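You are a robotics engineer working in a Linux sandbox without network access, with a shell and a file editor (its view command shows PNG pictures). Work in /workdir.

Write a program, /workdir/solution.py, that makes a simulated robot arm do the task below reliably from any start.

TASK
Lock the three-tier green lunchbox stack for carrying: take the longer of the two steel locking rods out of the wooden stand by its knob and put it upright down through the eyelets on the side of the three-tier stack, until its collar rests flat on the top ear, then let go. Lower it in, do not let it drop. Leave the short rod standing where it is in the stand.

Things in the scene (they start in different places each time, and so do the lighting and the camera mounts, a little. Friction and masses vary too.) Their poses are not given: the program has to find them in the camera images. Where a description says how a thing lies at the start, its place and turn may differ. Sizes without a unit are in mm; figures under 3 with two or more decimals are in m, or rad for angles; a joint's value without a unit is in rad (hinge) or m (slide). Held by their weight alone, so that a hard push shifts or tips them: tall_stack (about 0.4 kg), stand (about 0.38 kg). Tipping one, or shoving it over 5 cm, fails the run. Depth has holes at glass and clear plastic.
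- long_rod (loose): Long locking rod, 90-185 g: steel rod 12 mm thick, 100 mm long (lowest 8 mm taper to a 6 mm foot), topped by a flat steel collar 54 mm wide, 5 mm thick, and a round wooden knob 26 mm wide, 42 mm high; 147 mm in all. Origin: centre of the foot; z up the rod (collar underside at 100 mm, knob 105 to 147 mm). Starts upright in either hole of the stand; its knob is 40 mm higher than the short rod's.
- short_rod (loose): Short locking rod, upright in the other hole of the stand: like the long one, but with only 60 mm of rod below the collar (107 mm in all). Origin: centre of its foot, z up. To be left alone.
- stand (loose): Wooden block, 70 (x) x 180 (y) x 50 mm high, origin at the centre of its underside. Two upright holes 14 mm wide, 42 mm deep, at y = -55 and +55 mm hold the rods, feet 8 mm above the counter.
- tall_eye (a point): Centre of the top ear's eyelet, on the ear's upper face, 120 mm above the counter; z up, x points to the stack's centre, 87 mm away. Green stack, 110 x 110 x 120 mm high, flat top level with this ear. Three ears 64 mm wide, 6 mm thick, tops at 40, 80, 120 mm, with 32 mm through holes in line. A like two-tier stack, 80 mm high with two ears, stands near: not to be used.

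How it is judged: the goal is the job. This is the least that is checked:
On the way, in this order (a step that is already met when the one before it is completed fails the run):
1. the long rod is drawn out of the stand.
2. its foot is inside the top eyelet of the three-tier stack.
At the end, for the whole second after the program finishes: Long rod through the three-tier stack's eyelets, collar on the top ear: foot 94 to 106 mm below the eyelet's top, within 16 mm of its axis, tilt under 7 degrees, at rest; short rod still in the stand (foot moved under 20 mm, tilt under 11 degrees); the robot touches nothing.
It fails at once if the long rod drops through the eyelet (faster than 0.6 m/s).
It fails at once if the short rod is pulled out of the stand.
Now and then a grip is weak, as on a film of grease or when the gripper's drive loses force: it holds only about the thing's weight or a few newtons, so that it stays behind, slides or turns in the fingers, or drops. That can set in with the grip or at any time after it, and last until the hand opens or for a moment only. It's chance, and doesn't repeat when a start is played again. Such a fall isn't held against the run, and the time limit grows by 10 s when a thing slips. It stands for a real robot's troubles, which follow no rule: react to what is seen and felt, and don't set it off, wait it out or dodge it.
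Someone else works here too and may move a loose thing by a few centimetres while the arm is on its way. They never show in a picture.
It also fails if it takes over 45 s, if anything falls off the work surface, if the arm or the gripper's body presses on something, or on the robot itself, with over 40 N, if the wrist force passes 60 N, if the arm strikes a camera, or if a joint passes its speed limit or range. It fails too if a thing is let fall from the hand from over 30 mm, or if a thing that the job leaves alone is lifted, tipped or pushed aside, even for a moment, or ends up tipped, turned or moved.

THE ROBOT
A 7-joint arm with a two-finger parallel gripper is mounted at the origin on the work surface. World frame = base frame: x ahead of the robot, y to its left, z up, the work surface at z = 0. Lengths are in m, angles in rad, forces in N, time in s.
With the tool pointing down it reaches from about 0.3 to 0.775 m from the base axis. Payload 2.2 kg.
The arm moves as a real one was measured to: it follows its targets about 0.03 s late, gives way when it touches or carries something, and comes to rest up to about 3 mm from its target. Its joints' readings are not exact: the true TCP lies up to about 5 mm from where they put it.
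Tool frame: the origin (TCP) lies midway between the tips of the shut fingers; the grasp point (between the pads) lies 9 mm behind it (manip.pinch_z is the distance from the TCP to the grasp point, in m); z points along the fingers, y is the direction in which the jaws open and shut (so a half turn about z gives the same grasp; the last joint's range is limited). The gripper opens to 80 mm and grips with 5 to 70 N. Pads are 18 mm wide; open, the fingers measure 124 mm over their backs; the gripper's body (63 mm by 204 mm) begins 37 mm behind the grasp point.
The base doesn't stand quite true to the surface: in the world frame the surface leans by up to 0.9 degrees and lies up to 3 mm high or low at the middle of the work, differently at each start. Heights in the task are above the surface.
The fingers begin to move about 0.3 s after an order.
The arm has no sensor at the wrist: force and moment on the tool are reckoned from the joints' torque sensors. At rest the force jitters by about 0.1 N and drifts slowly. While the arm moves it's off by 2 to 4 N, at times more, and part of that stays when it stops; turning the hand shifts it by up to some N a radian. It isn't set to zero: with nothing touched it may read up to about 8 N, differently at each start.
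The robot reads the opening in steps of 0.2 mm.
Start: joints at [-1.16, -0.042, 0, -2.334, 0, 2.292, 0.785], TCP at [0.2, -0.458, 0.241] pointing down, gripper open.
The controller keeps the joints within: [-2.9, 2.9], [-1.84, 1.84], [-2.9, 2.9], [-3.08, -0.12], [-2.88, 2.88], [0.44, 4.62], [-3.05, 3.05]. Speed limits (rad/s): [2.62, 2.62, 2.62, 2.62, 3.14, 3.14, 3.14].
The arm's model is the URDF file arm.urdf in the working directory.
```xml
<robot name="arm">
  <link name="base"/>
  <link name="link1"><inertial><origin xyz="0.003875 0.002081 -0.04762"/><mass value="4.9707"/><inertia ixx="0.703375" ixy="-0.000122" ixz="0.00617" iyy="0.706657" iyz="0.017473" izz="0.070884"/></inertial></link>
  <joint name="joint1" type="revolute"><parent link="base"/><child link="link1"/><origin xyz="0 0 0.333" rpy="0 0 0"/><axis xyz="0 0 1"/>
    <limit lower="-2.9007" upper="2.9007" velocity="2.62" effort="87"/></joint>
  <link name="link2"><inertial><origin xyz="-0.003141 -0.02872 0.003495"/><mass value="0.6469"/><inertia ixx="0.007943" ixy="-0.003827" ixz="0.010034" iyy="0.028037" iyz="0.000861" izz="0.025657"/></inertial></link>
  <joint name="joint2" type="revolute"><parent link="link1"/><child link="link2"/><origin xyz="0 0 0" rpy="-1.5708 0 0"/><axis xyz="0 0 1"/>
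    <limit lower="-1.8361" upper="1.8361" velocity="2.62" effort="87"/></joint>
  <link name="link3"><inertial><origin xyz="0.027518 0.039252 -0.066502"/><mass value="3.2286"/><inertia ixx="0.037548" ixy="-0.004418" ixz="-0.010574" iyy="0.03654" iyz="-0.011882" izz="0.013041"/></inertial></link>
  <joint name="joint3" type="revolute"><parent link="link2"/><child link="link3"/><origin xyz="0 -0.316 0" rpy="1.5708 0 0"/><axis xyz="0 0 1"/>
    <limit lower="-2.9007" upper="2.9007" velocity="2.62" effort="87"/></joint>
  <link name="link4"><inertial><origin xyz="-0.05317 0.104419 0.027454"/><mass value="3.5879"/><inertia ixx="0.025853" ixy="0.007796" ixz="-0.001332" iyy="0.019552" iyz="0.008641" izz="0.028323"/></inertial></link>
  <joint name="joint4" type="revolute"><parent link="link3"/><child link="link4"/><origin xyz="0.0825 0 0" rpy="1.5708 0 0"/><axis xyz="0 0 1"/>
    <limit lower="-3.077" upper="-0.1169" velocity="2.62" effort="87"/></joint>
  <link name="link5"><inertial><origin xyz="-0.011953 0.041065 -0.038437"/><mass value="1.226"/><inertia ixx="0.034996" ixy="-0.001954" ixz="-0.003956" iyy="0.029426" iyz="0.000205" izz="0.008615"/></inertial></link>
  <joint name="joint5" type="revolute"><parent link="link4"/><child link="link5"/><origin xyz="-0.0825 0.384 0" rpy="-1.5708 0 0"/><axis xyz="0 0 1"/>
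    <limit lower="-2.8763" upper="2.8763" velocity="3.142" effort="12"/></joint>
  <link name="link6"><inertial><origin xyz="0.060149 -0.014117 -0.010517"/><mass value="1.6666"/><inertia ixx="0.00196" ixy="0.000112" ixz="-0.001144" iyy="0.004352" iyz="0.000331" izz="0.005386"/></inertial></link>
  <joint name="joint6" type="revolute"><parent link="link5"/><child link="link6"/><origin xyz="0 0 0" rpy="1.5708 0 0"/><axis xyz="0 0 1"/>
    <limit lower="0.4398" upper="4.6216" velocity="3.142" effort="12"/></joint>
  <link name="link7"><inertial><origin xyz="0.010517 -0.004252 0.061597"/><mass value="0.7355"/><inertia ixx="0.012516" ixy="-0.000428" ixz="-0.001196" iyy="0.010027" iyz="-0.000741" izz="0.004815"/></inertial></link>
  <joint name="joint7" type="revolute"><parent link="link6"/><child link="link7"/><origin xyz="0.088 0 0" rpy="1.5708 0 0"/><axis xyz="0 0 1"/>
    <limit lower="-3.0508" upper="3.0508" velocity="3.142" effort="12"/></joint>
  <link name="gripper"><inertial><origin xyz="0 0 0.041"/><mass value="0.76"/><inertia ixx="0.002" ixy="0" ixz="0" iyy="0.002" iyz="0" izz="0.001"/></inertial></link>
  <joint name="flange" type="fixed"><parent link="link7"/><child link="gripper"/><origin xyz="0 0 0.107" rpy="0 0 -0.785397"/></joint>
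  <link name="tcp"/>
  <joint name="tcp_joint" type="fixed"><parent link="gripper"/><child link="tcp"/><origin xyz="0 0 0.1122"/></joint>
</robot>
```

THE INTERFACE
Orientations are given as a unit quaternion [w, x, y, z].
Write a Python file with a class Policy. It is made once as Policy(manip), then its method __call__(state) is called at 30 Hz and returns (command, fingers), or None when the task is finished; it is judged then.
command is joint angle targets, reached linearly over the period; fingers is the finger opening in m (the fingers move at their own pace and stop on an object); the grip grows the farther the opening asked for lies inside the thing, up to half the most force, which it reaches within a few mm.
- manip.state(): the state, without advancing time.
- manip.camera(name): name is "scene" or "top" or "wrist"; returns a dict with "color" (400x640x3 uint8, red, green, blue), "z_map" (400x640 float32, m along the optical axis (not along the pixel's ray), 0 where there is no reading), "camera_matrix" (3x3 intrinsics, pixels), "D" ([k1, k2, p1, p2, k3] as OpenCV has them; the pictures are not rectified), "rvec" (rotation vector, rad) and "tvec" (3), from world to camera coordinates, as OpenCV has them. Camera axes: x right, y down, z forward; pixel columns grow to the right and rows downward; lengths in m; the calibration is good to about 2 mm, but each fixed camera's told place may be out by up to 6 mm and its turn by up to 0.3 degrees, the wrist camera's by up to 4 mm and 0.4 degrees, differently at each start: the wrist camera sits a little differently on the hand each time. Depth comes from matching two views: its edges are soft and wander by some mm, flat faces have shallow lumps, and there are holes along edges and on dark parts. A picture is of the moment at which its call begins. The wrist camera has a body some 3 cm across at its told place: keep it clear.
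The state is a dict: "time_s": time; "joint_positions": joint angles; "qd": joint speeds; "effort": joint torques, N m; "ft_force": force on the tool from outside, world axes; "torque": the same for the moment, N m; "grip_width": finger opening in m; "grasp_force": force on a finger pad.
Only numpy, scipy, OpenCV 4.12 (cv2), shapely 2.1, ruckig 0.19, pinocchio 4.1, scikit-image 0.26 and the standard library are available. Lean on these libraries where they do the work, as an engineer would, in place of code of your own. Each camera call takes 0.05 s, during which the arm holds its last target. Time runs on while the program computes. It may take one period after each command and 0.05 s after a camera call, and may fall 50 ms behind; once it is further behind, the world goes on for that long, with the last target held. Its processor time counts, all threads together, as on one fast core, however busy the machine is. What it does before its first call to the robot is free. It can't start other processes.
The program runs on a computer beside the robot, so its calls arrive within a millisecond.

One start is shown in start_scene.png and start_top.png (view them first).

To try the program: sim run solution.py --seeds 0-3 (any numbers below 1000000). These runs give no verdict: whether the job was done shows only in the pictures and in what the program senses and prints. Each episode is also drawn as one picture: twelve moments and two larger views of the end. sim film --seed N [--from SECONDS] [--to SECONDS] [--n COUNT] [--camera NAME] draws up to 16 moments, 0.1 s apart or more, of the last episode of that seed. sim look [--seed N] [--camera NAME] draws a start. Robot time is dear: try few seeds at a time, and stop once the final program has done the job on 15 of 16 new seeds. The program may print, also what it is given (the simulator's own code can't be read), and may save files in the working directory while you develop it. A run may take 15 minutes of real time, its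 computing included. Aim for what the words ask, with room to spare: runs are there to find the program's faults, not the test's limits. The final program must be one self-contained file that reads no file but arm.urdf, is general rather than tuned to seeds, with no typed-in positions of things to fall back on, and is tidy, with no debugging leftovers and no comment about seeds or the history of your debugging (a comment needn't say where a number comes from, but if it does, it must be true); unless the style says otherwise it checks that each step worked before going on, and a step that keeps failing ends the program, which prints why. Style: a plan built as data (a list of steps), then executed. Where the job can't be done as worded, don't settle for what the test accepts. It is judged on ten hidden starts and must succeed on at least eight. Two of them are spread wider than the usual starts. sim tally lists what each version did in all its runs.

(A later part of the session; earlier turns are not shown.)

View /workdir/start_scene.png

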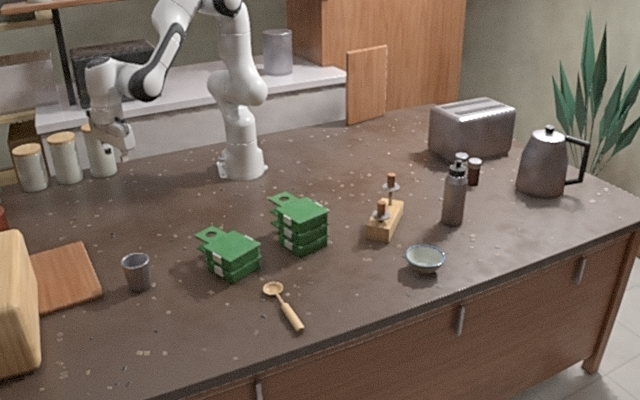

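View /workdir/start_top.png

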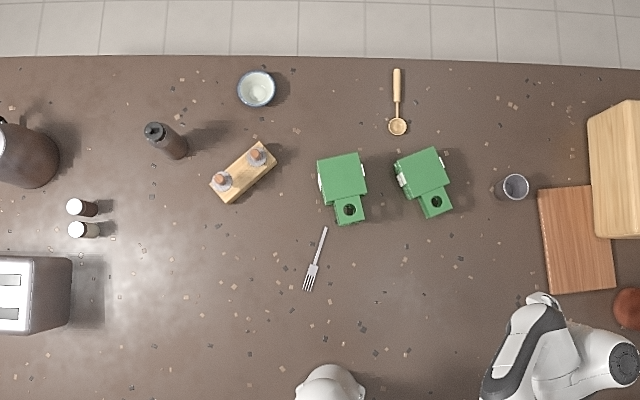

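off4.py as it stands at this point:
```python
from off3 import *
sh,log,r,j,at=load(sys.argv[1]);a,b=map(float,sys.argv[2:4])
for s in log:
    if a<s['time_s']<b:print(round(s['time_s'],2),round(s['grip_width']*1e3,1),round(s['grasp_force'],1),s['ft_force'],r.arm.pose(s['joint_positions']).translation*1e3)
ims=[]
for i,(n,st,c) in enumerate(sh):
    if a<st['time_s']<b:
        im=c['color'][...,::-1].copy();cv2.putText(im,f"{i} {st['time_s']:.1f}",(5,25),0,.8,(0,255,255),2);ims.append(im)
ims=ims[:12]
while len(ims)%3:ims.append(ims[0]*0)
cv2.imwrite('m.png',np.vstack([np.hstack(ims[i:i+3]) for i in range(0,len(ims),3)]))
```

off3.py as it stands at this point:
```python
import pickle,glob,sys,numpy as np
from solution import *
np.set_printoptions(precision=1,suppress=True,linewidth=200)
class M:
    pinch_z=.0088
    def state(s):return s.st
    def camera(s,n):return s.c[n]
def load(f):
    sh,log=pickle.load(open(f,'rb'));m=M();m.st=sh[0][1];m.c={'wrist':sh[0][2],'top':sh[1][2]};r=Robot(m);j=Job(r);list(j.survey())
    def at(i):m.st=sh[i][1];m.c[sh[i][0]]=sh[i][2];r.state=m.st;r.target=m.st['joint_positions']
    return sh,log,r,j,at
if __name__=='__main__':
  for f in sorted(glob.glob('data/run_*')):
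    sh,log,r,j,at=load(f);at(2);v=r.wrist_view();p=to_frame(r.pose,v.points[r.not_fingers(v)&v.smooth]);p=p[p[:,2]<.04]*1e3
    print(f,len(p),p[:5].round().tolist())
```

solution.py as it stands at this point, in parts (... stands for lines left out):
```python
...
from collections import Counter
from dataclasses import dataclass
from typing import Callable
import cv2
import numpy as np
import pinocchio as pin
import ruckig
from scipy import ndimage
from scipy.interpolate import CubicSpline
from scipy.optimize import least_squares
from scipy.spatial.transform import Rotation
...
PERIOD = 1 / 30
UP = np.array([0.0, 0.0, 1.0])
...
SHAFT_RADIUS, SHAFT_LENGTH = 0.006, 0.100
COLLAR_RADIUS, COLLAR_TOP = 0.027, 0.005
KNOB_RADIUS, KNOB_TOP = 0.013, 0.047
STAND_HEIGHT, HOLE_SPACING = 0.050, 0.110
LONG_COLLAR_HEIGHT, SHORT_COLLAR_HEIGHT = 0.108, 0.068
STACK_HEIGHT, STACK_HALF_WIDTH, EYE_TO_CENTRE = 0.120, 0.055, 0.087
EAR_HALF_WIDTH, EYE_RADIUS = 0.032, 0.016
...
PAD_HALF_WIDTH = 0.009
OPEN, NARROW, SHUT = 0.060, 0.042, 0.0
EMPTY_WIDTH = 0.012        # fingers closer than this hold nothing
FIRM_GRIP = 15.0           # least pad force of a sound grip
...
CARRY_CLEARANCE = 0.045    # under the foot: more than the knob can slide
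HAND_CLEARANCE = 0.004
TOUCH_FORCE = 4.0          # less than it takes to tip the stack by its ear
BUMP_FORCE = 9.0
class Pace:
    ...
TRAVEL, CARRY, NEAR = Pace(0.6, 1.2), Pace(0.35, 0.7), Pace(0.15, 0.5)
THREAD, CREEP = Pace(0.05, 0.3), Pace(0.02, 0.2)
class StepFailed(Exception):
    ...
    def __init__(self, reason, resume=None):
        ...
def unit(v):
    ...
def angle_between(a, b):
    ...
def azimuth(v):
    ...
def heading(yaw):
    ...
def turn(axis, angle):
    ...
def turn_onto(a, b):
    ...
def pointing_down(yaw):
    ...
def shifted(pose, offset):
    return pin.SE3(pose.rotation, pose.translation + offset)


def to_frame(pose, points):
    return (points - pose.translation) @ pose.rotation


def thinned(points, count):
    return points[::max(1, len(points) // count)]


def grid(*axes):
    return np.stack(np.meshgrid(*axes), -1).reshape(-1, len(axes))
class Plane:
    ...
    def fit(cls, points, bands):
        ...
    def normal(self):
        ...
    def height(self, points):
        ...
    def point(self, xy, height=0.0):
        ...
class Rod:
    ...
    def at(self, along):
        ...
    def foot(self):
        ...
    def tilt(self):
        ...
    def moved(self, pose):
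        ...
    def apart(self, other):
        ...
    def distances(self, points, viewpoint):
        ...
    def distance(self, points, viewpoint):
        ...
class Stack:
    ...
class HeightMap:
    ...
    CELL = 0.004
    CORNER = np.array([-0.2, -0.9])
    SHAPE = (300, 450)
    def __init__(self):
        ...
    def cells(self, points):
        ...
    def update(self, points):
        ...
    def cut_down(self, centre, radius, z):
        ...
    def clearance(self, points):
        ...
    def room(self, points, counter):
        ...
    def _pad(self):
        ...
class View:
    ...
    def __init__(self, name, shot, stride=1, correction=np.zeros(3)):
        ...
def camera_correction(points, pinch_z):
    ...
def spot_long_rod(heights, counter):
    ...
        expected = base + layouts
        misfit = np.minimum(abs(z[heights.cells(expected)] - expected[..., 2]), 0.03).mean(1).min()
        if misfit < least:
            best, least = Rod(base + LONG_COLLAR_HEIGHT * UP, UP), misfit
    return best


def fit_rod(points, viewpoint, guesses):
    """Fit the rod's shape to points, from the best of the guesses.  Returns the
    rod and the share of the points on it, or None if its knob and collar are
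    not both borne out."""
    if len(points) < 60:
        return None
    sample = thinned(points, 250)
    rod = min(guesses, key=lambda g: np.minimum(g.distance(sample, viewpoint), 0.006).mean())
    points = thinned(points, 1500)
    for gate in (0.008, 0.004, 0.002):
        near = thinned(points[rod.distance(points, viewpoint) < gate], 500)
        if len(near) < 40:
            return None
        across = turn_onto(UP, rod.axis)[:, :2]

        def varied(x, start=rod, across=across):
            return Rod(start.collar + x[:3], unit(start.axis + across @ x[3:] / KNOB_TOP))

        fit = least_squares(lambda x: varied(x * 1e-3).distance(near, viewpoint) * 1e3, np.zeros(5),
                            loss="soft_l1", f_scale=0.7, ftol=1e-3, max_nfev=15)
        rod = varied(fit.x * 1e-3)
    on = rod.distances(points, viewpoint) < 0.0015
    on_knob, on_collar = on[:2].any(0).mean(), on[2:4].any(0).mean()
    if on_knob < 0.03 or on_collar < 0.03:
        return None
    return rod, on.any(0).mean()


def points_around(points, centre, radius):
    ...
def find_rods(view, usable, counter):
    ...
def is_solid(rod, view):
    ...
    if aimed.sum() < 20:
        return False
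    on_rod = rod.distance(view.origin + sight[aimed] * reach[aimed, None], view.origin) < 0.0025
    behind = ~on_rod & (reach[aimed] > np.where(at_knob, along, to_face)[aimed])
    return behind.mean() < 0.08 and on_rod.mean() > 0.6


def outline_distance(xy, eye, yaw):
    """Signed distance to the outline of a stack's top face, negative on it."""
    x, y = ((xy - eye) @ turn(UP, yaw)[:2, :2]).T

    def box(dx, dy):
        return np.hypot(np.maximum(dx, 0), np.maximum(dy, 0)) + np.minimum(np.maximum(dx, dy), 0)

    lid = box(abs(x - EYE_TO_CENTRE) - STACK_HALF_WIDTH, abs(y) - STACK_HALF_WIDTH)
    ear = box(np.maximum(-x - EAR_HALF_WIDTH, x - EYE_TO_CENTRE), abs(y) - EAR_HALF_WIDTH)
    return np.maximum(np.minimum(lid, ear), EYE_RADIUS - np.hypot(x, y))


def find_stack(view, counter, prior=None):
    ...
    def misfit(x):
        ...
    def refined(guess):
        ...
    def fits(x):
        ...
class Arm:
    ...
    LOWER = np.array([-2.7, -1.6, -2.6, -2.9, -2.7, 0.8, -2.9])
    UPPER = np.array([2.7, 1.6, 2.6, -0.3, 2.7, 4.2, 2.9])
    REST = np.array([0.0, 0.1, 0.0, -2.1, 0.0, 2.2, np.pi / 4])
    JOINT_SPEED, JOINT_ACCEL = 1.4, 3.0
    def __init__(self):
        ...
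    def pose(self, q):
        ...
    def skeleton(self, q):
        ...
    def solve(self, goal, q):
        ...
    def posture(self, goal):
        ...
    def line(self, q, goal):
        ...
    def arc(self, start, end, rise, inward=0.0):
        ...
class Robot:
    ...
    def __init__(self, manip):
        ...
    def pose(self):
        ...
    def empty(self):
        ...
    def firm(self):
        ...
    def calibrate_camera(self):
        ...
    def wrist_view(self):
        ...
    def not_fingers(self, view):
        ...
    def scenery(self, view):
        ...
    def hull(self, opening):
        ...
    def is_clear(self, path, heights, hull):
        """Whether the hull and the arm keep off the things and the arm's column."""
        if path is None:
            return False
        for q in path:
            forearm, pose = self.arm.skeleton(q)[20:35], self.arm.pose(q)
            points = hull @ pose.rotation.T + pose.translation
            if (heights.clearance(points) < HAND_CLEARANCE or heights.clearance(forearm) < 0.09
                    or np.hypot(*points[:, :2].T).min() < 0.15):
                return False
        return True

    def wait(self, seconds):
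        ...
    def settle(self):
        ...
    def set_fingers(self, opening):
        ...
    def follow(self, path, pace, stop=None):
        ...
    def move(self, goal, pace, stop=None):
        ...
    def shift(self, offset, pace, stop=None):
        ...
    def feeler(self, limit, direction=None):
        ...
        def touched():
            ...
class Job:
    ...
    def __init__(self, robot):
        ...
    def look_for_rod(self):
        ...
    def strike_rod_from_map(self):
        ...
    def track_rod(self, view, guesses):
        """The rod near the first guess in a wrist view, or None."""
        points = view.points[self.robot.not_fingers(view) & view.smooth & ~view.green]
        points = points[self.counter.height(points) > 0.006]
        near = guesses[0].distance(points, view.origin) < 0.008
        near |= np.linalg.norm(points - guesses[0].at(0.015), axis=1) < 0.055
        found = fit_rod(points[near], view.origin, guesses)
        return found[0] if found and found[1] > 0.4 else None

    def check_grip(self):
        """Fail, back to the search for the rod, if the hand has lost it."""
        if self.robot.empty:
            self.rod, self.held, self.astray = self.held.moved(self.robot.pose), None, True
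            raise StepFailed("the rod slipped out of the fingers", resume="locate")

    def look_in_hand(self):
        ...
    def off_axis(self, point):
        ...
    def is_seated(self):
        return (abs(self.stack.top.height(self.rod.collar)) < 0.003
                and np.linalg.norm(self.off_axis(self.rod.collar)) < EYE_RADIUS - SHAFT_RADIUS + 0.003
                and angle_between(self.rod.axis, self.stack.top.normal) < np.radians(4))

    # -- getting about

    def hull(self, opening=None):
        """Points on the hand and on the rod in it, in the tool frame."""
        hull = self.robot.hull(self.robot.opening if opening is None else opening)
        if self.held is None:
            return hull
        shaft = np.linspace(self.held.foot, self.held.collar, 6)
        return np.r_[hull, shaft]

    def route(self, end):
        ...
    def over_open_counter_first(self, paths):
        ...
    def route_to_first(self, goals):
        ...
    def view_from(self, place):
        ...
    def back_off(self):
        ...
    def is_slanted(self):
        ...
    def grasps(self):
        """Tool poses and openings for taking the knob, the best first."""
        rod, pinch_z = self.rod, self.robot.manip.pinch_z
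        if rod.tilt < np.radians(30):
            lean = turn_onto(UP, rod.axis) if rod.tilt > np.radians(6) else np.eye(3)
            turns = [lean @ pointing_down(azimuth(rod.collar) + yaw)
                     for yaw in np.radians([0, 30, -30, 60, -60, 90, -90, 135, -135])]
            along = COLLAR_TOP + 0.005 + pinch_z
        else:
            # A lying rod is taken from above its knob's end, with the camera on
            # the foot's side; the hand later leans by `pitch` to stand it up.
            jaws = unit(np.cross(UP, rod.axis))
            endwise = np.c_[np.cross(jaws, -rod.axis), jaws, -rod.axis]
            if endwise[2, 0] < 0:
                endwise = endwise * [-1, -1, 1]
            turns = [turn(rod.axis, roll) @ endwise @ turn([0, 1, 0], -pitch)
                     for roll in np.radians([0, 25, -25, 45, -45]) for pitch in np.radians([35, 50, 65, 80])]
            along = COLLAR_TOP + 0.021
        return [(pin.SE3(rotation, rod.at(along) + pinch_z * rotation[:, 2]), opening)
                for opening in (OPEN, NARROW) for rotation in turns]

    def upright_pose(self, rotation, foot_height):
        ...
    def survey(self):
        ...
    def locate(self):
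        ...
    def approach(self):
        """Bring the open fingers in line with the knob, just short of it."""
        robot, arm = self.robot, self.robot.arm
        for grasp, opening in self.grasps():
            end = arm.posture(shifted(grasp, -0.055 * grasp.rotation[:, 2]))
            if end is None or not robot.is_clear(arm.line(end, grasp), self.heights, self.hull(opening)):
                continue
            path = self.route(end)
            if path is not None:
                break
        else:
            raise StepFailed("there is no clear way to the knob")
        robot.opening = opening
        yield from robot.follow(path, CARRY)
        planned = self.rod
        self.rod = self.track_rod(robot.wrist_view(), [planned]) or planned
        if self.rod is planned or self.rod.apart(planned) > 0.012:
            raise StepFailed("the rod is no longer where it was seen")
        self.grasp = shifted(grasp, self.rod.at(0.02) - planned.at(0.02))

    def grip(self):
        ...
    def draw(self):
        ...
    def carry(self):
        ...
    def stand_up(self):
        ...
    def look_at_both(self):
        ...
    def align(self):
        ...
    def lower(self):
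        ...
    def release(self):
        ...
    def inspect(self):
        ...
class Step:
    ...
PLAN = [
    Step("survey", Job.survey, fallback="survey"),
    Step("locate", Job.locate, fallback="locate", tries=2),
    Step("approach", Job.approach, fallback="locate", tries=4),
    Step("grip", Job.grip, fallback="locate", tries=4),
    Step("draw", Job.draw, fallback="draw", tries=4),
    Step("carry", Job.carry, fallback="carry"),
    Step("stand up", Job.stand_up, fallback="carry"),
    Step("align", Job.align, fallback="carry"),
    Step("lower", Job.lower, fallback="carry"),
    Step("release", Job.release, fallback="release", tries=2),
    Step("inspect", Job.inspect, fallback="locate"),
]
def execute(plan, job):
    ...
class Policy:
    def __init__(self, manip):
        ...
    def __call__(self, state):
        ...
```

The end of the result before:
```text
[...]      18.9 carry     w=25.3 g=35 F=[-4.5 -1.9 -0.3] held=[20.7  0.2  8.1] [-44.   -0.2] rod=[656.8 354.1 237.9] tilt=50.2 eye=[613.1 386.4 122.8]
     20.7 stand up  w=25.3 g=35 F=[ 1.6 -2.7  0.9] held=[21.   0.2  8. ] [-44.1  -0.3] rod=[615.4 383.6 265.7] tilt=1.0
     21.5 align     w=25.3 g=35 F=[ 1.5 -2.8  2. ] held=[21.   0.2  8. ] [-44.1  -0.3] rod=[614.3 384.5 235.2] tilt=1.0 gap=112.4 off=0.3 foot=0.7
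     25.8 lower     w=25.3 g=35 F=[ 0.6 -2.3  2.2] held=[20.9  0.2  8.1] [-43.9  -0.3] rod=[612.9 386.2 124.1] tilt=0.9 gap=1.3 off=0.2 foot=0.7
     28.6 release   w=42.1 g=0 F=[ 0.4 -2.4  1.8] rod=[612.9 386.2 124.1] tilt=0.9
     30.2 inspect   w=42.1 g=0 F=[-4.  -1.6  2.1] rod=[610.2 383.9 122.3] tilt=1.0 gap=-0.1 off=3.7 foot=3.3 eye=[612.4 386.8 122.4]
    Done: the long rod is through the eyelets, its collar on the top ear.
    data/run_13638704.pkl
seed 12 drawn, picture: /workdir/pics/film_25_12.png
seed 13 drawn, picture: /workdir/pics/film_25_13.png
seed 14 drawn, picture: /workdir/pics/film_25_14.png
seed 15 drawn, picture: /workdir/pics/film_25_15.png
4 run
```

```bash
cd /workdir; python off4.py data/run_13644635.pkl 5.4 14.5 | awk 'NR%3==0' | head -90;  python off4.py data/run_13626068.pkl 11 15 >/dev/null; cp m.png m1.png; python off4.py data/run_13626510.pkl 11 14 >/dev/null; python -c "
import cv2,numpy as np;cv2.imwrite('m.png',np.vstack([cv2.imread('m1.png')[:400],cv2.imread('m.png')[:400]]))"
```

View /workdir/m.png

View /workdir/pics/film_25_15.png

```text
5.49 25.3 34.9 [ 2.5  2.1 -0.5] [581.1 270.3 117.9]
5.59 25.6 15.9 [ 2.7  2.6 -1.2] [581.  270.5 118. ]
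5.69 25.6 14.8 [ 2.7  2.5 -3.3] [581.3 270.8 119.1]
5.79 25.6 14.8 [ 2.4  2.3 -2.4] [581.5 270.9 122.8]
5.89 25.6 14.8 [ 2.6  2.  -2.5] [581.2 270.8 124. ]
6.04 25.6 14.8 [ 2.8  2.6 -2.3] [580.7 270.6 123.4]
6.14 25.6 14.8 [ 2.9  2.7 -1.9] [580.6 270.5 123.1]
6.24 25.6 14.8 [ 2.5  2.4 -0.7] [580.6 270.5 122.7]
6.34 25.6 14.8 [ 2.5  2.3 -1.1] [580.6 270.5 122.7]
6.44 25.6 14.8 [ 2.7  2.1 -1. ] [580.6 270.5 122.7]
6.54 25.6 14.8 [ 2.7  2.1 -0.9] [580.6 270.5 122.7]
6.64 26.8 0.0 [ 2.8  1.8 -0.8] [580.6 270.5 122.7]
6.74 34.9 0.0 [ 3.   1.7 -0.6] [580.6 270.5 122.7]
6.84 44.5 0.0 [ 3.   1.7 -0.6] [580.6 270.5 122.7]
6.94 54.6 0.0 [ 3.1  1.8 -0.5] [580.6 270.5 122.7]
7.04 59.3 0.0 [ 3.3  2.  -0.6] [580.6 270.5 122.7]
7.14 60.0 0.0 [ 3.2  1.9 -0.5] [580.6 270.5 122.7]
7.24 60.0 0.0 [ 3.1  1.9 -0.4] [580.6 270.5 122.7]
7.34 60.0 0.0 [ 3.2  1.8 -0.4] [580.6 270.5 122.7]
7.44 60.0 0.0 [ 3.   1.5 -0.9] [580.9 270.6 123.1]
7.54 60.0 0.0 [ 3.   1.1 -1.7] [581.8 271.1 127.6]
7.64 60.0 0.0 [ 2.7  1.2 -1.3] [582.  271.1 139.4]
7.74 60.0 0.0 [ 2.3  1.  -0.9] [581.9 271.1 156.4]
7.84 60.0 0.0 [ 3.2  1.1 -0.3] [581.6 271.  172.3]
7.94 60.0 0.0 [3.2 0.8 0.4] [581.3 270.8 182.9]
8.04 60.0 0.0 [3.1 1.1 0.9] [581.3 270.8 187.4]
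8.14 60.0 0.0 [3.  0.6 0.2] [581.2 270.8 187.8]
8.24 60.0 0.0 [ 3.   0.9 -0. ] [581.2 270.8 187.7]
8.34 60.0 0.0 [ 2.8  0.9 -0.1] [581.3 270.8 187.8]
8.44 60.0 0.0 [ 2.9  1.2 -2.1] [582.1 271.2 191.3]
8.54 53.9 0.0 [ 3.9  2.6 -2.7] [583.4 271.8 207.9]
8.64 44.3 0.0 [3.7 2.6 1.2] [582.9 271.4 233.1]
8.74 35.9 0.0 [2.8 2.4 2.7] [581.2 270.4 249.4]
8.84 35.7 0.0 [1.3 1.7 0.6] [580.5 270.1 248.9]
8.94 43.8 0.0 [ 2.   2.5 -0.8] [581.1 270.3 244.2]
9.04 53.4 0.0 [1.7 2.6 0.5] [581.6 270.6 244.3]
9.14 59.0 0.0 [2.4 2.7 1.3] [581.9 270.7 245.3]
9.29 60.0 0.0 [2.5 2.5 1.3] [581.8 270.7 245.2]
9.39 60.0 0.0 [2.3 2.  2.2] [581.  270.3 243.1]
9.49 60.0 0.0 [2.5 0.2 2.2] [580.5 270.5 233.3]
9.59 60.0 0.0 [2.7 1.4 0.5] [579.7 271.9 214.1]
9.69 60.0 0.0 [ 2.1  2.  -0.9] [578.2 273.7 192.7]
9.79 60.0 0.0 [ 1.5  1.2 -1.1] [576.8 274.4 177.6]
9.89 60.0 0.0 [ 2.3  0.8 -1.7] [576.  274.5 171.5]
9.99 60.0 0.0 [ 2.4  1.3 -0.3] [576.  274.5 171.3]
10.09 60.0 0.0 [ 2.5  1.1 -0.7] [576.1 274.6 171.6]
10.24 60.0 0.0 [ 2.7  1.2 -0.7] [576.1 274.6 171.6]
10.34 60.0 0.0 [2.7 1.1 0.4] [575.7 274.4 170.7]
10.44 60.0 0.0 [2.5 1.7 1.1] [575.3 274.2 163.9]
10.54 60.0 0.0 [1.9 0.7 0.2] [575.2 274.2 149.9]
10.64 60.0 0.0 [ 3.3  1.5 -0.7] [575.5 274.4 134. ]
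10.74 60.0 0.0 [ 1.6  0.5 -0.8] [575.9 274.6 122.8]
10.84 60.0 0.0 [ 2.1 -0.2 -0.3] [576.2 274.7 118.1]
10.94 60.0 0.0 [ 1.6 -0.3  0.3] [576.3 274.8 117.9]
11.04 60.0 0.0 [ 1.6 -0.3  0.3] [576.3 274.8 118. ]
11.19 60.0 0.0 [ 1.5 -0.4  0. ] [576.3 274.8 118. ]
11.29 60.0 0.0 [ 1.7 -0.4  0. ] [576.3 274.8 118. ]
11.39 60.0 0.0 [ 1.4 -0.5  0.2] [576.3 274.8 118. ]
11.49 53.9 0.0 [ 1.7 -0.6  0.2] [576.3 274.8 118. ]
11.59 44.3 0.0 [ 1.7 -0.5  0.4] [576.3 274.8 118. ]
11.69 34.4 0.0 [ 1.8 -0.5  0.3] [576.3 274.8 118. ]
11.79 25.3 34.7 [ 2.5 -0.8  0.6] [576.3 274.8 118. ]
11.89 25.3 34.6 [ 2.2 -0.8  0.1] [576.4 274.8 118. ]
11.99 25.6 11.0 [ 2.7 -1.1  0.4] [576.5 274.6 118. ]
12.09 25.8 4.1 [ 2.4 -0.8 -0.4] [576.5 274.6 118. ]
12.24 25.8 4.1 [ 2.6 -0.8 -0.3] [576.5 274.6 118. ]
12.34 25.8 4.1 [ 2.5 -0.8 -0.2] [576.5 274.7 118. ]
12.44 25.8 4.1 [ 2.5 -0.9 -0.2] [576.5 274.6 118. ]
12.54 25.8 4.1 [ 2.4 -0.9 -0.1] [576.5 274.7 118. ]
12.64 25.8 4.1 [ 2.2 -0.8 -0.5] [576.5 274.7 118. ]
12.74 25.8 4.1 [ 2.3 -0.6 -0.2] [576.5 274.7 118. ]
12.84 32.0 0.0 [ 2.1 -0.1 -0.1] [576.4 274.8 118.1]
12.94 41.6 0.0 [ 2.1 -0.1  0.1] [576.4 274.9 118.2]
13.04 51.7 0.0 [ 2.3  0.  -0. ] [576.4 274.9 118.2]
13.14 58.8 0.0 [ 2.1  0.  -0.1] [576.4 274.9 118.2]
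13.24 59.8 0.0 [ 2.1 -0.  -0.1] [576.4 274.9 118.2]
13.34 60.0 0.0 [ 2.2  0.1 -0.1] [576.4 274.9 118.2]
13.44 60.0 0.0 [2.1 0.1 0.1] [576.4 274.9 118.2]
13.54 60.0 0.0 [ 1.7 -0.  -0.6] [576.5 274.9 118.5]
13.64 60.0 0.0 [ 2.6  0.3 -0.7] [577.1 275.2 121.8]
13.74 60.0 0.0 [ 2.6  0.9 -1.1] [577.3 275.3 131.3]
13.84 60.0 0.0 [ 2.8  1.8 -0.7] [577.4 275.3 146.8]
13.94 60.0 0.0 [3.6 1.6 1.2] [577.1 275.2 163.6]
14.04 60.0 0.0 [2.9 1.9 0.6] [576.8 275.  176.3]
14.14 60.0 0.0 [2.9 1.8 1.3] [576.7 275.  182.8]
14.24 60.0 0.0 [2.5 1.6 0. ] [576.7 275.  184.1]
14.34 60.0 0.0 [2.6 1.9 0.4] [576.6 274.9 184. ]
14.44 60.0 0.0 [2.7 1.6 0.2] [576.6 275.  184. ]
```

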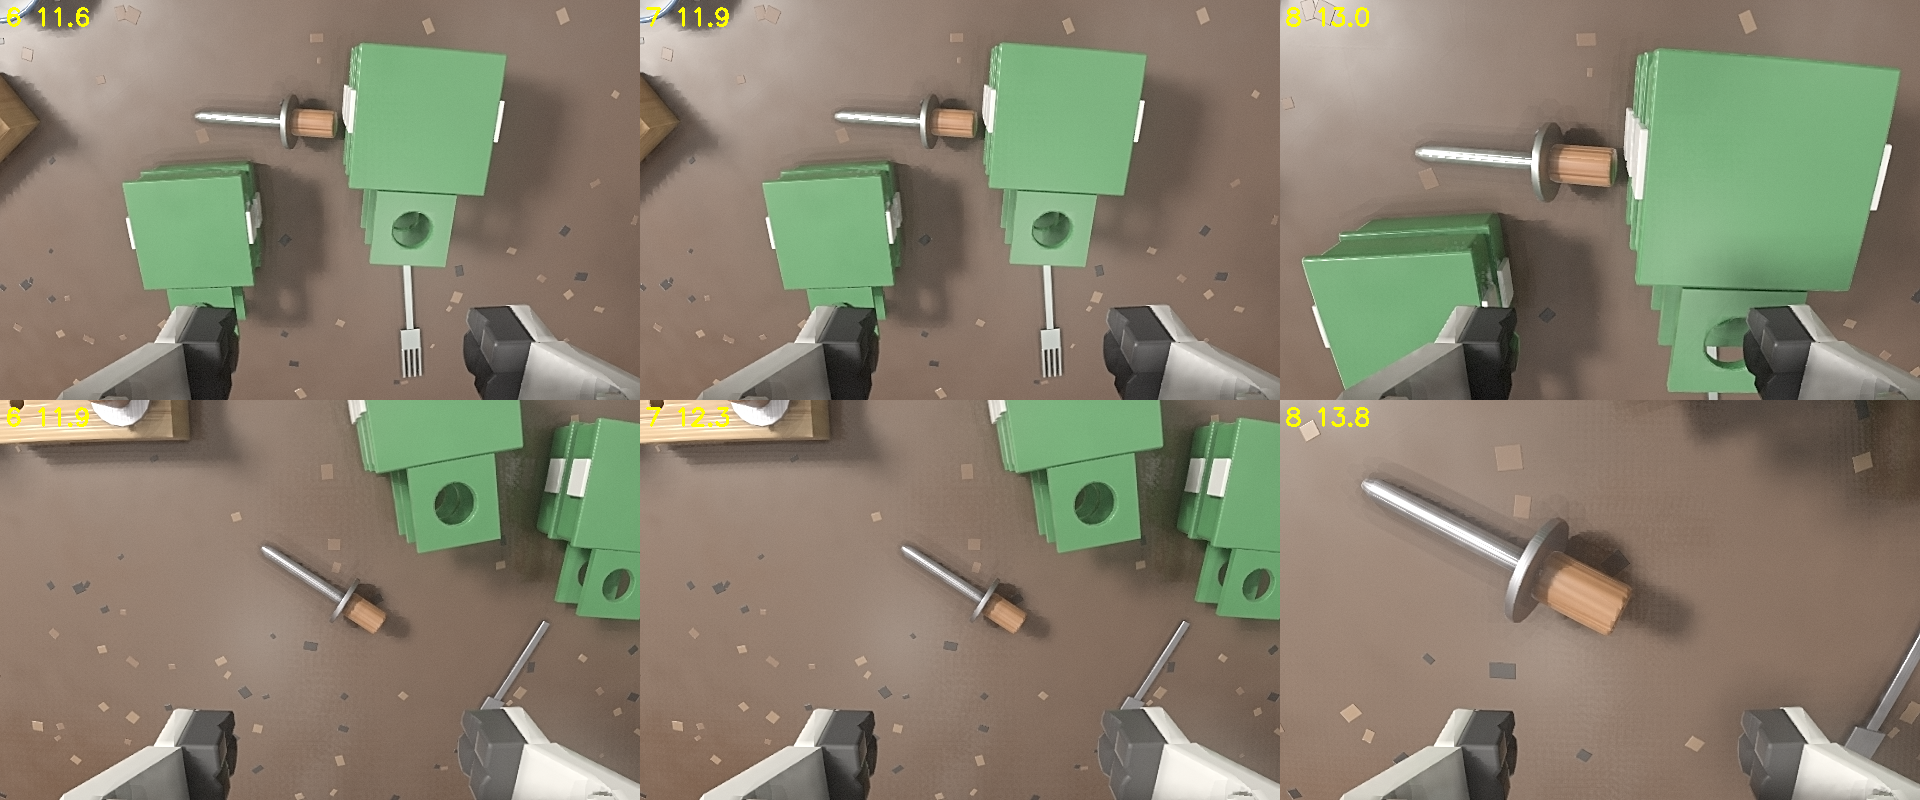

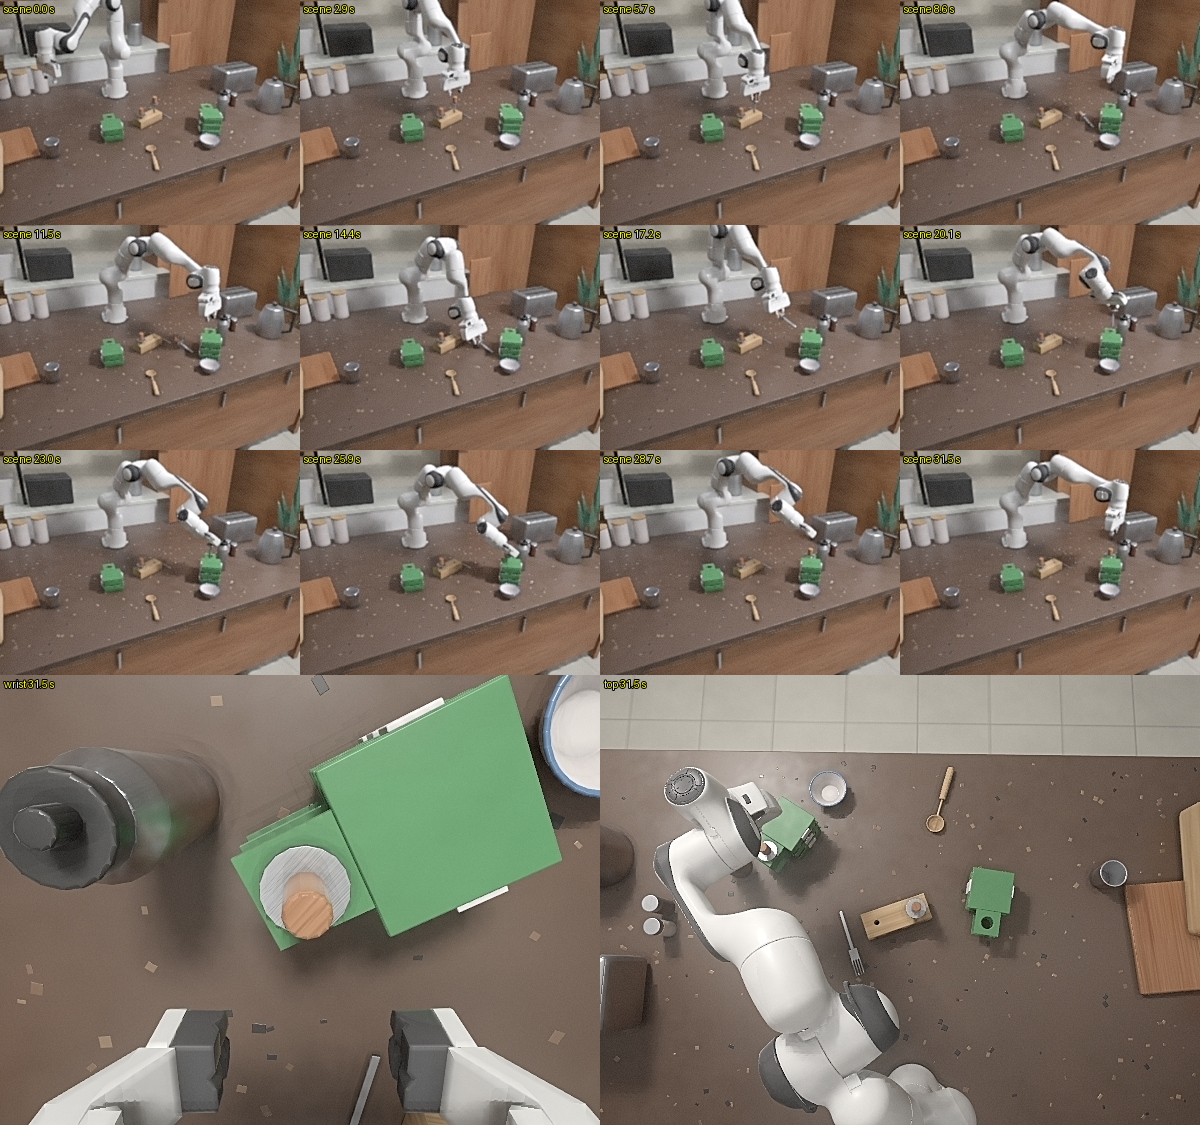

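```bash
cd /workdir; cat > off5.py <<'E'
from off3 import *
import time
for f,idx in (('data/run_13626510.pkl',[6,7,8]),('data/run_13626068.pkl',[6,7,8])):
    sh,log,r,j,at=load(f)
    for i in [2]+idx:at(i);print(j.look_for_rod(),j.rod.collar*1e3,j.rod.axis*100)
    for g,o in j.grasps()[20:]:
        end=r.arm.posture(shifted(g,-.055*g.rotation[:,2]));ln=None if end is None else r.arm.line(end,g)
        h=r.hull(o);P=h@g.rotation.T+g.translation;c=P[:,2]-j.heights.padded[j.heights.cells(P)]
        print(g.rotation[:,2],end,ln is not None,round(c.min()*1e3),h[c.argmin()]*1e3,r.is_clear(ln,j.heights,h))
E
python off5.py
```

```text
True [625.5 348.2 106.4] [ -0.1   0.1 100. ]
True [620.7 289.6  36.4] [-40.1  91.6   0.6]
True [612.8 243.3  47.8] [ 23.8 -90.5 -35.2]
True [463.2  32.8  24.6] [-40.8 -88.5  22.4]
[ 0.3  0.6 -0.7] [-0.2  0.3  0.  -2.5  1.4  2.4 -1.8] True -40 [ 32. 102. -46.] False
[ 0.2  0.4 -0.9] [-0.2  0.2  0.1 -2.5  1.2  2.7 -1.5] True -49 [ 16. 102. -46.] False
[ 0.1  0.2 -1. ] [-0.1  0.2  0.1 -2.6  0.6  2.8 -0.9] True -52 [  0. 102. -46.] False
[-0. -0. -1.] [ 0.   0.2 -0.  -2.5 -0.1  2.7 -0.2] True -54 [ 16. 102. -46.] False
[ 0.5  0.5 -0.7] [-0.1  0.2 -0.  -2.6  1.9  2.4 -2.6] True -5 [ -32. -102.  -46.] False
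[ 0.5  0.3 -0.8] [-0.   0.2  0.  -2.6  2.1  2.8 -2.6] True 0 [-10. -34.   0.] False
[ 0.4  0.  -0.9] [-0.2  0.3  0.1 -2.8 -0.   3.6 -0.5] True -2 [-10. -34.   0.] False
[ 0.4 -0.2 -0.9] [ 0.2  0.2 -0.3 -2.6 -1.8  3.   1.3] True 0 [-10. -34.   0.] False
[ 0.1  0.7 -0.7] [-0.3  0.4  0.  -2.4  1.1  2.2 -1.3] True -88 [ 32. 102. -46.] False
[-0.1  0.6 -0.8] [-0.2  0.4  0.  -2.3  0.8  2.3 -1. ] True -96 [ 16. 102. -46.] False
[-0.3  0.4 -0.9] [-0.1  0.4  0.  -2.3  0.4  2.3 -0.7] True -96 [ 16. 102. -46.] False
[-0.4  0.1 -0.9] [-0.   0.4 -0.  -2.2  0.2  2.2 -0.4] True -101 [ 32. 102. -46.] False
[ 0.7  0.5 -0.6] [ 0.9  0.6 -1.1 -2.7  2.3  1.9 -2.9] True -32 [ -32. -102.  -46.] False
[ 0.7  0.2 -0.7] [ 1.2  0.5 -1.1 -2.8  2.6  2.3 -2.9] True -24 [ -32. -102.  -46.] False
[ 0.7 -0.  -0.7] None False -15 [ -32. -102.  -46.] False
[ 0.6 -0.3 -0.7] [-0.   0.2  0.2 -2.7 -2.4  2.6  1.9] True -16 [  32. -102.  -46.] False
[-0.1  0.8 -0.6] [-0.3  0.5 -0.  -2.2  0.9  2.  -0.9] True -32 [-32. 102. -46.] False
[-0.3  0.7 -0.7] [-0.3  0.5 -0.  -2.1  0.7  1.9 -0.7] True -126 [ 32. 102. -46.] False
[-0.5  0.5 -0.7] [-0.2  0.6 -0.  -2.   0.5  1.9 -0.6] True -131 [ 32. 102. -46.] False
[-0.6  0.3 -0.7] [-0.1  0.7 -0.  -1.8  0.3  1.7 -0.4] True -137 [ 32. 102. -46.] False
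True [586.6 379.7 108.9] [ -0.4   1.4 100. ]
True [593.4 -33.3  24.7] [-17.  -95.8  23. ]
True [593.6 -33.7  24.3] [-17.3 -95.8  22.8]
True [593.4 -33.4  24.7] [-14.7 -96.6  21.1]
[ 0.1  0.7 -0.7] [-0.4  0.6  0.1 -1.9  0.8  2.2 -1.6] True -85 [-32.  -14.6 -46. ] False
[ 0.1  0.5 -0.9] [-0.3  0.6  0.1 -2.   0.6  2.4 -1.4] True -74 [-12.  33. -32.] False
[ 0.   0.2 -1. ] [-0.2  0.5  0.1 -2.   0.3  2.5 -1.1] True -64 [-32.  -72.9 -46. ] False
[-0. -0. -1.] [-0.1  0.5 -0.  -2.1 -0.1  2.6 -0.7] True -52 [-32.  -29.1 -46. ] False
[ 0.3  0.6 -0.7] [-0.5  0.6  0.2 -2.1  1.2  2.4 -2.2] True -128 [ -32. -102.  -46.] False
[ 0.4  0.4 -0.8] [-0.5  0.5  0.3 -2.2  1.2  2.7 -2.2] True -116 [ -32. -102.  -46.] False
[ 0.4  0.2 -0.9] [-0.6  0.5  0.6 -2.3  0.8  3.2 -1.8] True -105 [ -32. -102.  -46.] False
[ 0.4 -0.1 -0.9] [ 0.   0.5 -0.2 -2.4 -0.2  3.3 -0.6] True -87 [-32.  -72.9 -46. ] False
[-0.1  0.7 -0.7] [-0.4  0.8  0.  -1.6  0.7  1.8 -1.1] True -119 [-32.   87.4 -46. ] False
[-0.2  0.5 -0.8] [-0.3  0.8  0.  -1.6  0.5  1.9 -1. ] True -102 [-32.   72.9 -46. ] False
[-0.3  0.3 -0.9] [-0.2  0.8  0.  -1.6  0.2  1.9 -0.8] True -91 [-32.   72.9 -46. ] False
[-0.4  0.  -0.9] [-0.1  0.8  0.  -1.5  0.   1.9 -0.6] True -78 [-32.   58.3 -46. ] False
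[ 0.5  0.6 -0.6] [-0.6  0.6  0.2 -2.1  1.5  2.4 -2.8] True -154 [ -32. -102.  -46.] False
[ 0.6  0.4 -0.7] [ 0.2  0.5 -0.5 -2.3  1.9  2.3 -2.9] True -145 [ -32. -102.  -46.] False
[ 0.7  0.2 -0.7] [-1.2  1.1  1.1 -2.4  0.6  3.8 -2.2] True -138 [ -32. -102.  -46.] False
[ 0.7 -0.1 -0.7] [-0.   0.6 -0.  -2.5  0.   3.9 -0.9] True -131 [ -32. -102.  -46.] False
[-0.3  0.8 -0.6] [-0.4  1.   0.  -1.3  0.6  1.5 -0.8] True -155 [-32. 102. -46.] False
[-0.5  0.6 -0.7] [-0.3  1.1  0.  -1.1  0.4  1.5 -0.7] True -145 [-32. 102. -46.] False
[-0.6  0.4 -0.7] [-0.2  1.1  0.  -0.9  0.2  1.3 -0.6] True -126 [-32.   87.4 -46. ] False
[-0.7  0.1 -0.7] [-0.1  1.3  0.  -0.7  0.   1.2 -0.6] True -110 [-32.   72.9 -46. ] False
```

```bash
cd /workdir; python - <<'E'
s=open('solution.py').read()
a=s.index("def fit_rod(");b=s.index("def outline_distance")
s=s[:a]+'''def best_first(guesses, points, viewpoint):
    """Guesses at a rod's pose, ordered by how well they explain the points."""
    sample = thinned(points, 250)
    return sorted(guesses, key=lambda rod: np.minimum(rod.distance(sample, viewpoint), 0.006).sum())


def fit_rod(rod, points, viewpoint):
    """Fit the rod's shape to the points near the guess `rod`.  None unless
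    both its knob and its collar are borne out."""
    points = thinned(points[rod.distance(points, viewpoint) < 0.015], 1500)
    for gate in (0.008, 0.004, 0.002):
        near = thinned(points[rod.distance(points, viewpoint) < gate], 500)
        if len(near) < 40:
            return None
        across = turn_onto(UP, rod.axis)[:, :2]

        def varied(x, start=rod, across=across):
            return Rod(start.collar + x[:3], unit(start.axis + across @ x[3:] / KNOB_TOP))

        fit = least_squares(lambda x: varied(x * 1e-3).distance(near, viewpoint) * 1e3, np.zeros(5),
                            loss="soft_l1", f_scale=0.7, ftol=1e-3, max_nfev=15)
        rod = varied(fit.x * 1e-3)
    on = rod.distances(points, viewpoint) < 0.0015
    knob, collar, anywhere = on[:2].any(0).mean(), on[2:4].any(0).mean(), on.any(0).mean()
    return rod if knob > 0.03 and collar > 0.015 and anywhere > 0.4 else None


def points_around(points, centre, radius):
    return points[((points - centre) ** 2).sum(-1) < radius ** 2]


def find_rods(view, usable, counter):
    """Every rod in a wrist view, standing or lying, found by its knob."""
    height = counter.height(view.points)
    usable = usable & view.smooth & ~view.green & (height > 0.006)
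    labels, _ = ndimage.label(ndimage.binary_erosion(usable & view.brown & (height > 0.018)))
    directions = [UP] + [np.cos(rise) * heading(yaw) + np.sin(rise) * UP
                         for rise in (-0.3, 0.25, 0.8) for yaw in np.radians(np.arange(0, 360, 20))]
    scene, rods = view.points[usable], []
    for label in np.flatnonzero(np.bincount(labels.ravel())[1:] >= 20) + 1:
        blob = view.points[labels == label]
        blob = blob[blob[:, 2] > np.percentile(blob[:, 2], 97) - 0.030]
        if np.ptp(blob[:, :2], axis=0).max() > 0.065:
            continue
        middle = blob.mean(0)
        middle += 0.008 * unit(middle - view.origin)
        guesses = [Rod(middle - along * axis, axis) for axis in directions for along in (0.026, 0.036)]
        nearby = points_around(scene, middle, 0.14)
        for guess in best_first(guesses, points_around(nearby, middle, 0.055), view.origin)[:4]:
            rod = fit_rod(guess, nearby, view.origin)
            if rod and is_solid(rod, view) and stands_free(rod, nearby, view.origin):
                rods.append(rod)
                break
    return rods


def is_solid(rod, view):
    """Whether the lines of sight through the rod's knob, collar and shaft end
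    on it or in front of it, as they must if it is there."""
    sight = view.points[view.valid] - view.origin
    reach = np.linalg.norm(sight, axis=1)
    sight /= reach[:, None]
    spokes = turn_onto(UP, rod.axis) @ np.array([heading(yaw) for yaw in np.arange(12) * np.pi / 6]).T
    knob = np.linspace(rod.at(0.012), rod.at(KNOB_TOP - 0.005), 8)
    collar = rod.at(COLLAR_TOP / 2) + 0.75 * COLLAR_RADIUS * spokes.T
    shaft = np.linspace(rod.at(-0.005), rod.at(-0.06), 8)
    for part in (knob, collar, shaft):
        rays = part - view.origin
        depth = np.linalg.norm(rays, axis=1)
        cosines = rays / depth[:, None] @ sight.T
        seen = cosines.max(1) > np.cos(0.008)
        if (seen & (reach[cosines.argmax(1)] > depth + 0.005)).mean() > 0.3:
            return False
    return True


def stands_free(rod, points, viewpoint):
    """Whether the knob has air around it, unlike the edge of a block of wood."""
    distances = rod.distances(points, viewpoint)
    to_knob, to_any = distances[:2].min(0), distances.min(0)
    return ((to_any > 0.003) & (to_knob < 0.012)).sum() < 0.15 * (to_knob < 0.002).sum()


'''+s[b:]
a=s.index("        near = guesses[0].distance(points");b=s.index("    def check_grip")
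s=s[:a]+'''        guess = best_first(guesses, points_around(points, guesses[0].at(0.015), 0.055), view.origin)[0]
        return fit_rod(guess, points_around(points, guess.collar, 0.11), view.origin)

'''+s[b:]
s=s.replace('''            along = COLLAR_TOP + 0.005 + pinch_z
''','''            pinch = rod.at(COLLAR_TOP + 0.005 + pinch_z)
''')
s=s.replace('''            turns = [turn(rod.axis, roll) @ endwise @ turn([0, 1, 0], -pitch)
                     for roll in np.radians([0, 25, -25, 45, -45]) for pitch in np.radians([35, 50, 65, 80])]
            along = COLLAR_TOP + 0.021
        return [(pin.SE3(rotation, rod.at(along) + pinch_z * rotation[:, 2]), opening)
''','''            turns = [turn(UP, skew) @ turn(rod.axis, roll) @ endwise @ turn([0, 1, 0], -pitch)
                     for skew in np.radians([0, 14, -14])
                     for roll in np.radians([0, 10, -10, 20, -20, 30, -30, 40, -40])
                     for pitch in np.radians([40, 30, 50, 60, 70, 80])]
            pinch = rod.at(COLLAR_TOP + 0.024) + 0.002 * UP
        return [(pin.SE3(rotation, pinch + pinch_z * rotation[:, 2]), opening)
''')
s=s.replace('''        for grasp, opening in self.grasps():
            end =''','''        hulls = {opening: robot.hull(opening) for opening in (OPEN, NARROW)}
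        for grasp, opening in self.grasps():
            if self.heights.clearance(from_frame(grasp, hulls[opening])) < HAND_CLEARANCE:
                continue
            end =''').replace("self.heights, self.hull(opening))","self.heights, hulls[opening])")
s=s.replace("points = hull @ pose.rotation.T + pose.translation","points = from_frame(pose, hull)")
s=s.replace('''def thinned(''','''def from_frame(pose, points):
    return points @ pose.rotation.T + pose.translation


def thinned(''')
s=s.replace('''    def hull(self, opening=None):
        """Points on the hand and on the rod in it, in the tool frame."""
        hull = self.robot.hull(self.robot.opening if opening is None else opening)
''','''    def hull(self):
        """Points on the hand and on the rod in it, in the tool frame."""
        hull = self.robot.hull(self.robot.opening)
''')
open('solution.py','w').write(s)
E
cat > off6.py <<'E'
from off3 import *
import time
for f in sorted(glob.glob('data/run_*')):
    sh,log,r,j,at=load(f);print(f)
    for i in range(2,len(sh)):
        if sh[i][1]['grip_width']<.035:continue
        at(i);t=time.process_time();v=r.wrist_view();rods=find_rods(v,r.not_fingers(v),j.counter)
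        print('   ',i,round(sh[i][1]['time_s'],1),[( (x.collar*1e3).round().astype(int).tolist(),round(np.degrees(x.tilt))) for x in rods],round(time.process_time()-t,2))
E
OMP_NUM_THREADS=1 python off6.py
```

```text
data/run_13459346.pkl
    2 2.7 [([622, 250, 106], 1), ([637, 138, 66], 1)] 0.13
    3 3.7 [([623, 249, 106], 1), ([637, 138, 66], 1)] 0.04
    4 4.7 [([623, 249, 106], 2), ([623, 249, 106], 2), ([623, 249, 106], 2), ([623, 249, 106], 1), ([623, 249, 106], 2)] 0.53
    12 16.8 [([552, -103, 119], 1)] 0.06
data/run_13459860.pkl
    2 1.9 [([599, -262, 105], 1), ([527, -348, 64], 1)] 0.13
    3 2.9 [([599, -262, 105], 1), ([528, -349, 64], 0)] 0.04
    4 3.9 [([599, -263, 105], 1), ([600, -263, 104], 1), ([600, -262, 104], 1), ([599, -263, 104], 1)] 0.21
    12 16.7 [([360, 317, 122], 1)] 0.02
data/run_13460087.pkl
    2 2.5 [([692, 230, 72], 1), ([645, 126, 111], 3)] 0.04
    3 3.5 [([692, 229, 72], 1), ([646, 125, 111], 3)] 0.05
    4 4.4 [([693, 228, 72], 1), ([646, 124, 111], 2), ([647, 124, 111], 2), ([647, 124, 111], 3), ([646, 124, 111], 2)] 0.2
    12 16.4 [([430, -103, 121], 1)] 0.02
data/run_13460178.pkl
    2 2.5 [([436, 378, 67], 1), ([452, 266, 106], 2)] 0.08
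    3 3.4 [([437, 378, 66], 1), ([452, 267, 106], 2)] 0.04
    4 4.3 [([453, 266, 105], 2), ([453, 266, 105], 2), ([453, 266, 105], 2), ([453, 266, 105], 2), ([453, 266, 105], 2)] 0.31
    12 16.5 [([440, -68, 116], 1), ([440, -68, 116], 1)] 0.04
data/run_13473769.pkl
    2 1.9 [([598, -223, 111], 2), ([605, -110, 72], 1)] 0.04
data/run_13473935.pkl
    2 2.2 [([566, 52, 107], 1), ([521, -51, 65], 1)] 0.04
data/run_13488842.pkl
    2 2.7 [([479, 336, 113], 1), ([471, 226, 72], 1)] 0.04
    3 3.6 [([480, 338, 113], 0)] 0.02
    4 4.5 [([480, 338, 113], 1), ([480, 339, 113], 1), ([480, 339, 113], 1), ([481, 339, 113], 1)] 0.3
    12 17.4 [([593, -262, 118], 1)] 0.11
data/run_13490042.pkl
    2 2.1 [([555, 24, 110], 1), ([515, 129, 71], 1)] 0.04
    3 3.1 [([557, 23, 110], 2), ([516, 128, 71], 1)] 0.04
    4 4.1 [([557, 22, 110], 2), ([516, 128, 71], 1), ([557, 23, 109], 2), ([557, 22, 109], 2), ([557, 22, 109], 2), ([557, 22, 109], 2)] 0.19
    14 17.7 [([378, -212, 123], 1)] 0.02
data/run_13493586.pkl
    2 2.0 [([597, -1, 66], 1), ([561, -109, 107], 1)] 0.04
    3 2.9 [([598, -2, 67], 1), ([562, -109, 107], 1)] 0.04
    4 3.9 [([562, -109, 107], 2), ([563, -109, 107], 2), ([562, -109, 107], 2)] 0.34
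    12 15.6 [([476, 273, 119], 1)] 0.02
data/run_13496355.pkl
    2 2.8 [([650, 233, 105], 2), ([578, 145, 66], 1)] 0.16
    3 3.8 [([651, 233, 105], 2)] 0.11
    4 4.7 [([651, 233, 105], 2), ([651, 233, 105], 2), ([651, 232, 104], 2), ([651, 232, 104], 2)] 0.22
    12 16.9 [([524, -226, 120], 1)] 0.02
data/run_13509396.pkl
    2 2.2 [([618, 36, 106], 0), ([571, -63, 66], 1)] 0.08
    3 3.2 [([618, 37, 106], 0), ([572, -63, 66], 1)] 0.08
    4 4.1 [([618, 37, 106], 0), ([618, 37, 106], 0), ([618, 38, 106], 0), ([618, 38, 106], 0)] 0.3
    12 16.5 [([382, 405, 114], 1)] 0.02
data/run_13509977.pkl
    2 2.8 [([591, 313, 110], 2), ([569, 203, 69], 1)] 0.04
    3 3.8 [([592, 313, 110], 1)] 0.02
    4 4.7 [([592, 313, 110], 1), ([592, 313, 110], 1), ([592, 313, 110], 1), ([592, 313, 110], 1), ([592, 313, 110], 1), ([592, 313, 110], 1), ([573, 255, 39], 90), ([592, 313, 110], 1), ([592, 313, 110], 1), ([592, 313, 110], 1)] 0.38
    12 17.3 [([518, -292, 119], 1)] 0.06
data/run_13562255.pkl
    2 2.1 [([567, 51, 107], 1), ([521, -52, 65], 1)] 0.04
    3 3.1 [([567, 51, 107], 1), ([521, -52, 66], 2)] 0.04
    4 4.0 [([567, 51, 107], 1), ([567, 51, 107], 1), ([567, 51, 107], 1), ([567, 51, 107], 1), ([567, 51, 107], 1), ([567, 51, 107], 1), ([567, 51, 107], 1), ([567, 51, 107], 1)] 0.35
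    6 8.2 [([567, 51, 107], 2), ([521, -52, 65], 1)] 0.08
    7 9.1 [([568, 50, 107], 1), ([521, -52, 65], 1)] 0.1
    8 10.1 [([568, 50, 107], 1), ([568, 50, 107], 1), ([568, 50, 107], 1), ([568, 50, 107], 1), ([568, 50, 107], 1), ([568, 50, 107], 1), ([568, 50, 107], 1), ([568, 50, 107], 2), ([568, 50, 107], 1)] 0.39
    16 21.5 [([542, -239, 115], 1), ([522, -50, 67], 1)] 0.04
data/run_13570447.pkl
    2 1.9 [([598, -224, 111], 2), ([605, -110, 72], 1)] 0.04
    3 2.8 [([599, -223, 111], 2), ([605, -111, 72], 1)] 0.11
    4 3.8 [([599, -223, 111], 2), ([599, -223, 111], 2), ([599, -223, 111], 2), ([599, -223, 110], 2), ([599, -223, 111], 2), ([599, -223, 111], 2), ([599, -223, 111], 2), ([606, -111, 71], 1), ([599, -223, 111], 2), ([599, -223, 111], 2)] 0.56
    6 10.1 [] 0.07
    7 11.5 [] 0.11
    8 12.7 [] 0.03
    9 14.3 [([605, -111, 71], 1)] 0.06
    10 15.5 [] 0.0
    11 17.6 [] 0.11
    12 19.0 [([605, -112, 70], 1)] 0.06
    13 20.3 [] 0.03
    14 21.8 [([604, -110, 71], 1)] 0.06
    15 22.1 [([605, -111, 71], 1), ([526, 149, 30], 77)] 0.11
    16 23.5 [] 0.06
    17 24.6 [([526, 148, 29], 78), ([605, -110, 70], 2)] 0.14
    18 25.8 [([528, 148, 28], 78)] 0.03
    19 26.9 [([526, 149, 30], 79), ([605, -110, 70], 1)] 0.21
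    20 28.1 [] 0.09
    21 29.1 [([526, 148, 29], 78)] 0.12
    22 30.5 [] 0.11
    23 31.7 [] 0.0
    24 33.3 [([604, -109, 71], 1)] 0.1
data/run_13626068.pkl
    2 3.1 [([642, 282, 68], 1), ([587, 380, 109], 1)] 0.04
    3 4.0 [([642, 282, 68], 1), ([586, 380, 109], 1)] 0.05
    4 5.0 [([587, 380, 109], 1), ([587, 380, 109], 1), ([587, 380, 109], 1), ([587, 380, 109], 1), ([587, 380, 109], 1)] 0.31
    6 11.6 [([593, -33, 25], 77)] 0.08
    7 11.9 [([593, -33, 25], 77)] 0.06
    8 13.0 [([594, -34, 25], 77)] 0.02
    9 13.4 [([594, -33, 25], 77)] 0.02
    10 14.4 [([594, -34, 25], 77)] 0.03
data/run_13626510.pkl
    2 3.0 [([625, 348, 106], 0), ([636, 238, 66], 0)] 0.24
    3 4.1 [([626, 347, 107], 0), ([636, 238, 66], 0)] 0.08
    4 5.1 [([626, 346, 107], 1), ([626, 347, 107], 1)] 0.32
    6 11.9 [] 0.26
    7 12.3 [([463, 35, 23], 77)] 0.26
    8 13.8 [([463, 33, 25], 77)] 0.02
    9 14.1 [([463, 33, 25], 77)] 0.02
    10 14.4 [([463, 33, 25], 77)] 0.02
data/run_13638704.pkl
    2 2.2 [([476, -1, 65], 2), ([438, 104, 106], 0)] 0.04
    3 3.2 [([477, -2, 64], 1), ([439, 104, 106], 1)] 0.04
    4 4.1 [([440, 104, 106], 1), ([440, 104, 106], 1), ([440, 104, 106], 1), ([440, 104, 106], 1)] 0.31
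    6 10.4 [([535, 236, 27], 77)] 0.06
    7 10.7 [([535, 237, 27], 77)] 0.06
    8 12.7 [([539, 237, 24], 77)] 0.02
    9 13.7 [([540, 237, 24], 77), ([540, 237, 24], 77), ([540, 237, 24], 77)] 0.06
    18 30.2 [([610, 384, 122], 1)] 0.06
data/run_13644635.pkl
    2 2.7 [([567, 383, 68], 0), ([581, 271, 108], 2)] 0.04
    3 3.7 [([568, 383, 68], 0), ([581, 271, 108], 1)] 0.04
    4 4.6 [([582, 271, 108], 2), ([582, 271, 108], 1)] 0.22
    6 9.1 [([567, 384, 68], 0), ([577, 275, 108], 3)] 0.04
    7 10.1 [([568, 383, 68], 0), ([577, 275, 108], 3)] 0.04
    8 11.0 [([578, 274, 108], 3), ([578, 274, 108], 3), ([578, 275, 108], 3), ([578, 274, 108], 3), ([578, 274, 108], 3), ([578, 274, 108], 3), ([578, 274, 108], 3)] 0.37
    10 15.1 [([568, 385, 68], 0), ([577, 271, 108], 3)] 0.04
    11 16.1 [([568, 384, 68], 0), ([578, 271, 108], 3)] 0.04
    12 17.0 [([578, 271, 108], 3), ([578, 271, 108], 3), ([579, 271, 108], 3), ([579, 271, 108], 3), ([578, 271, 108], 3)] 0.3
    20 30.1 [([523, -108, 122], 0)] 0.02
```

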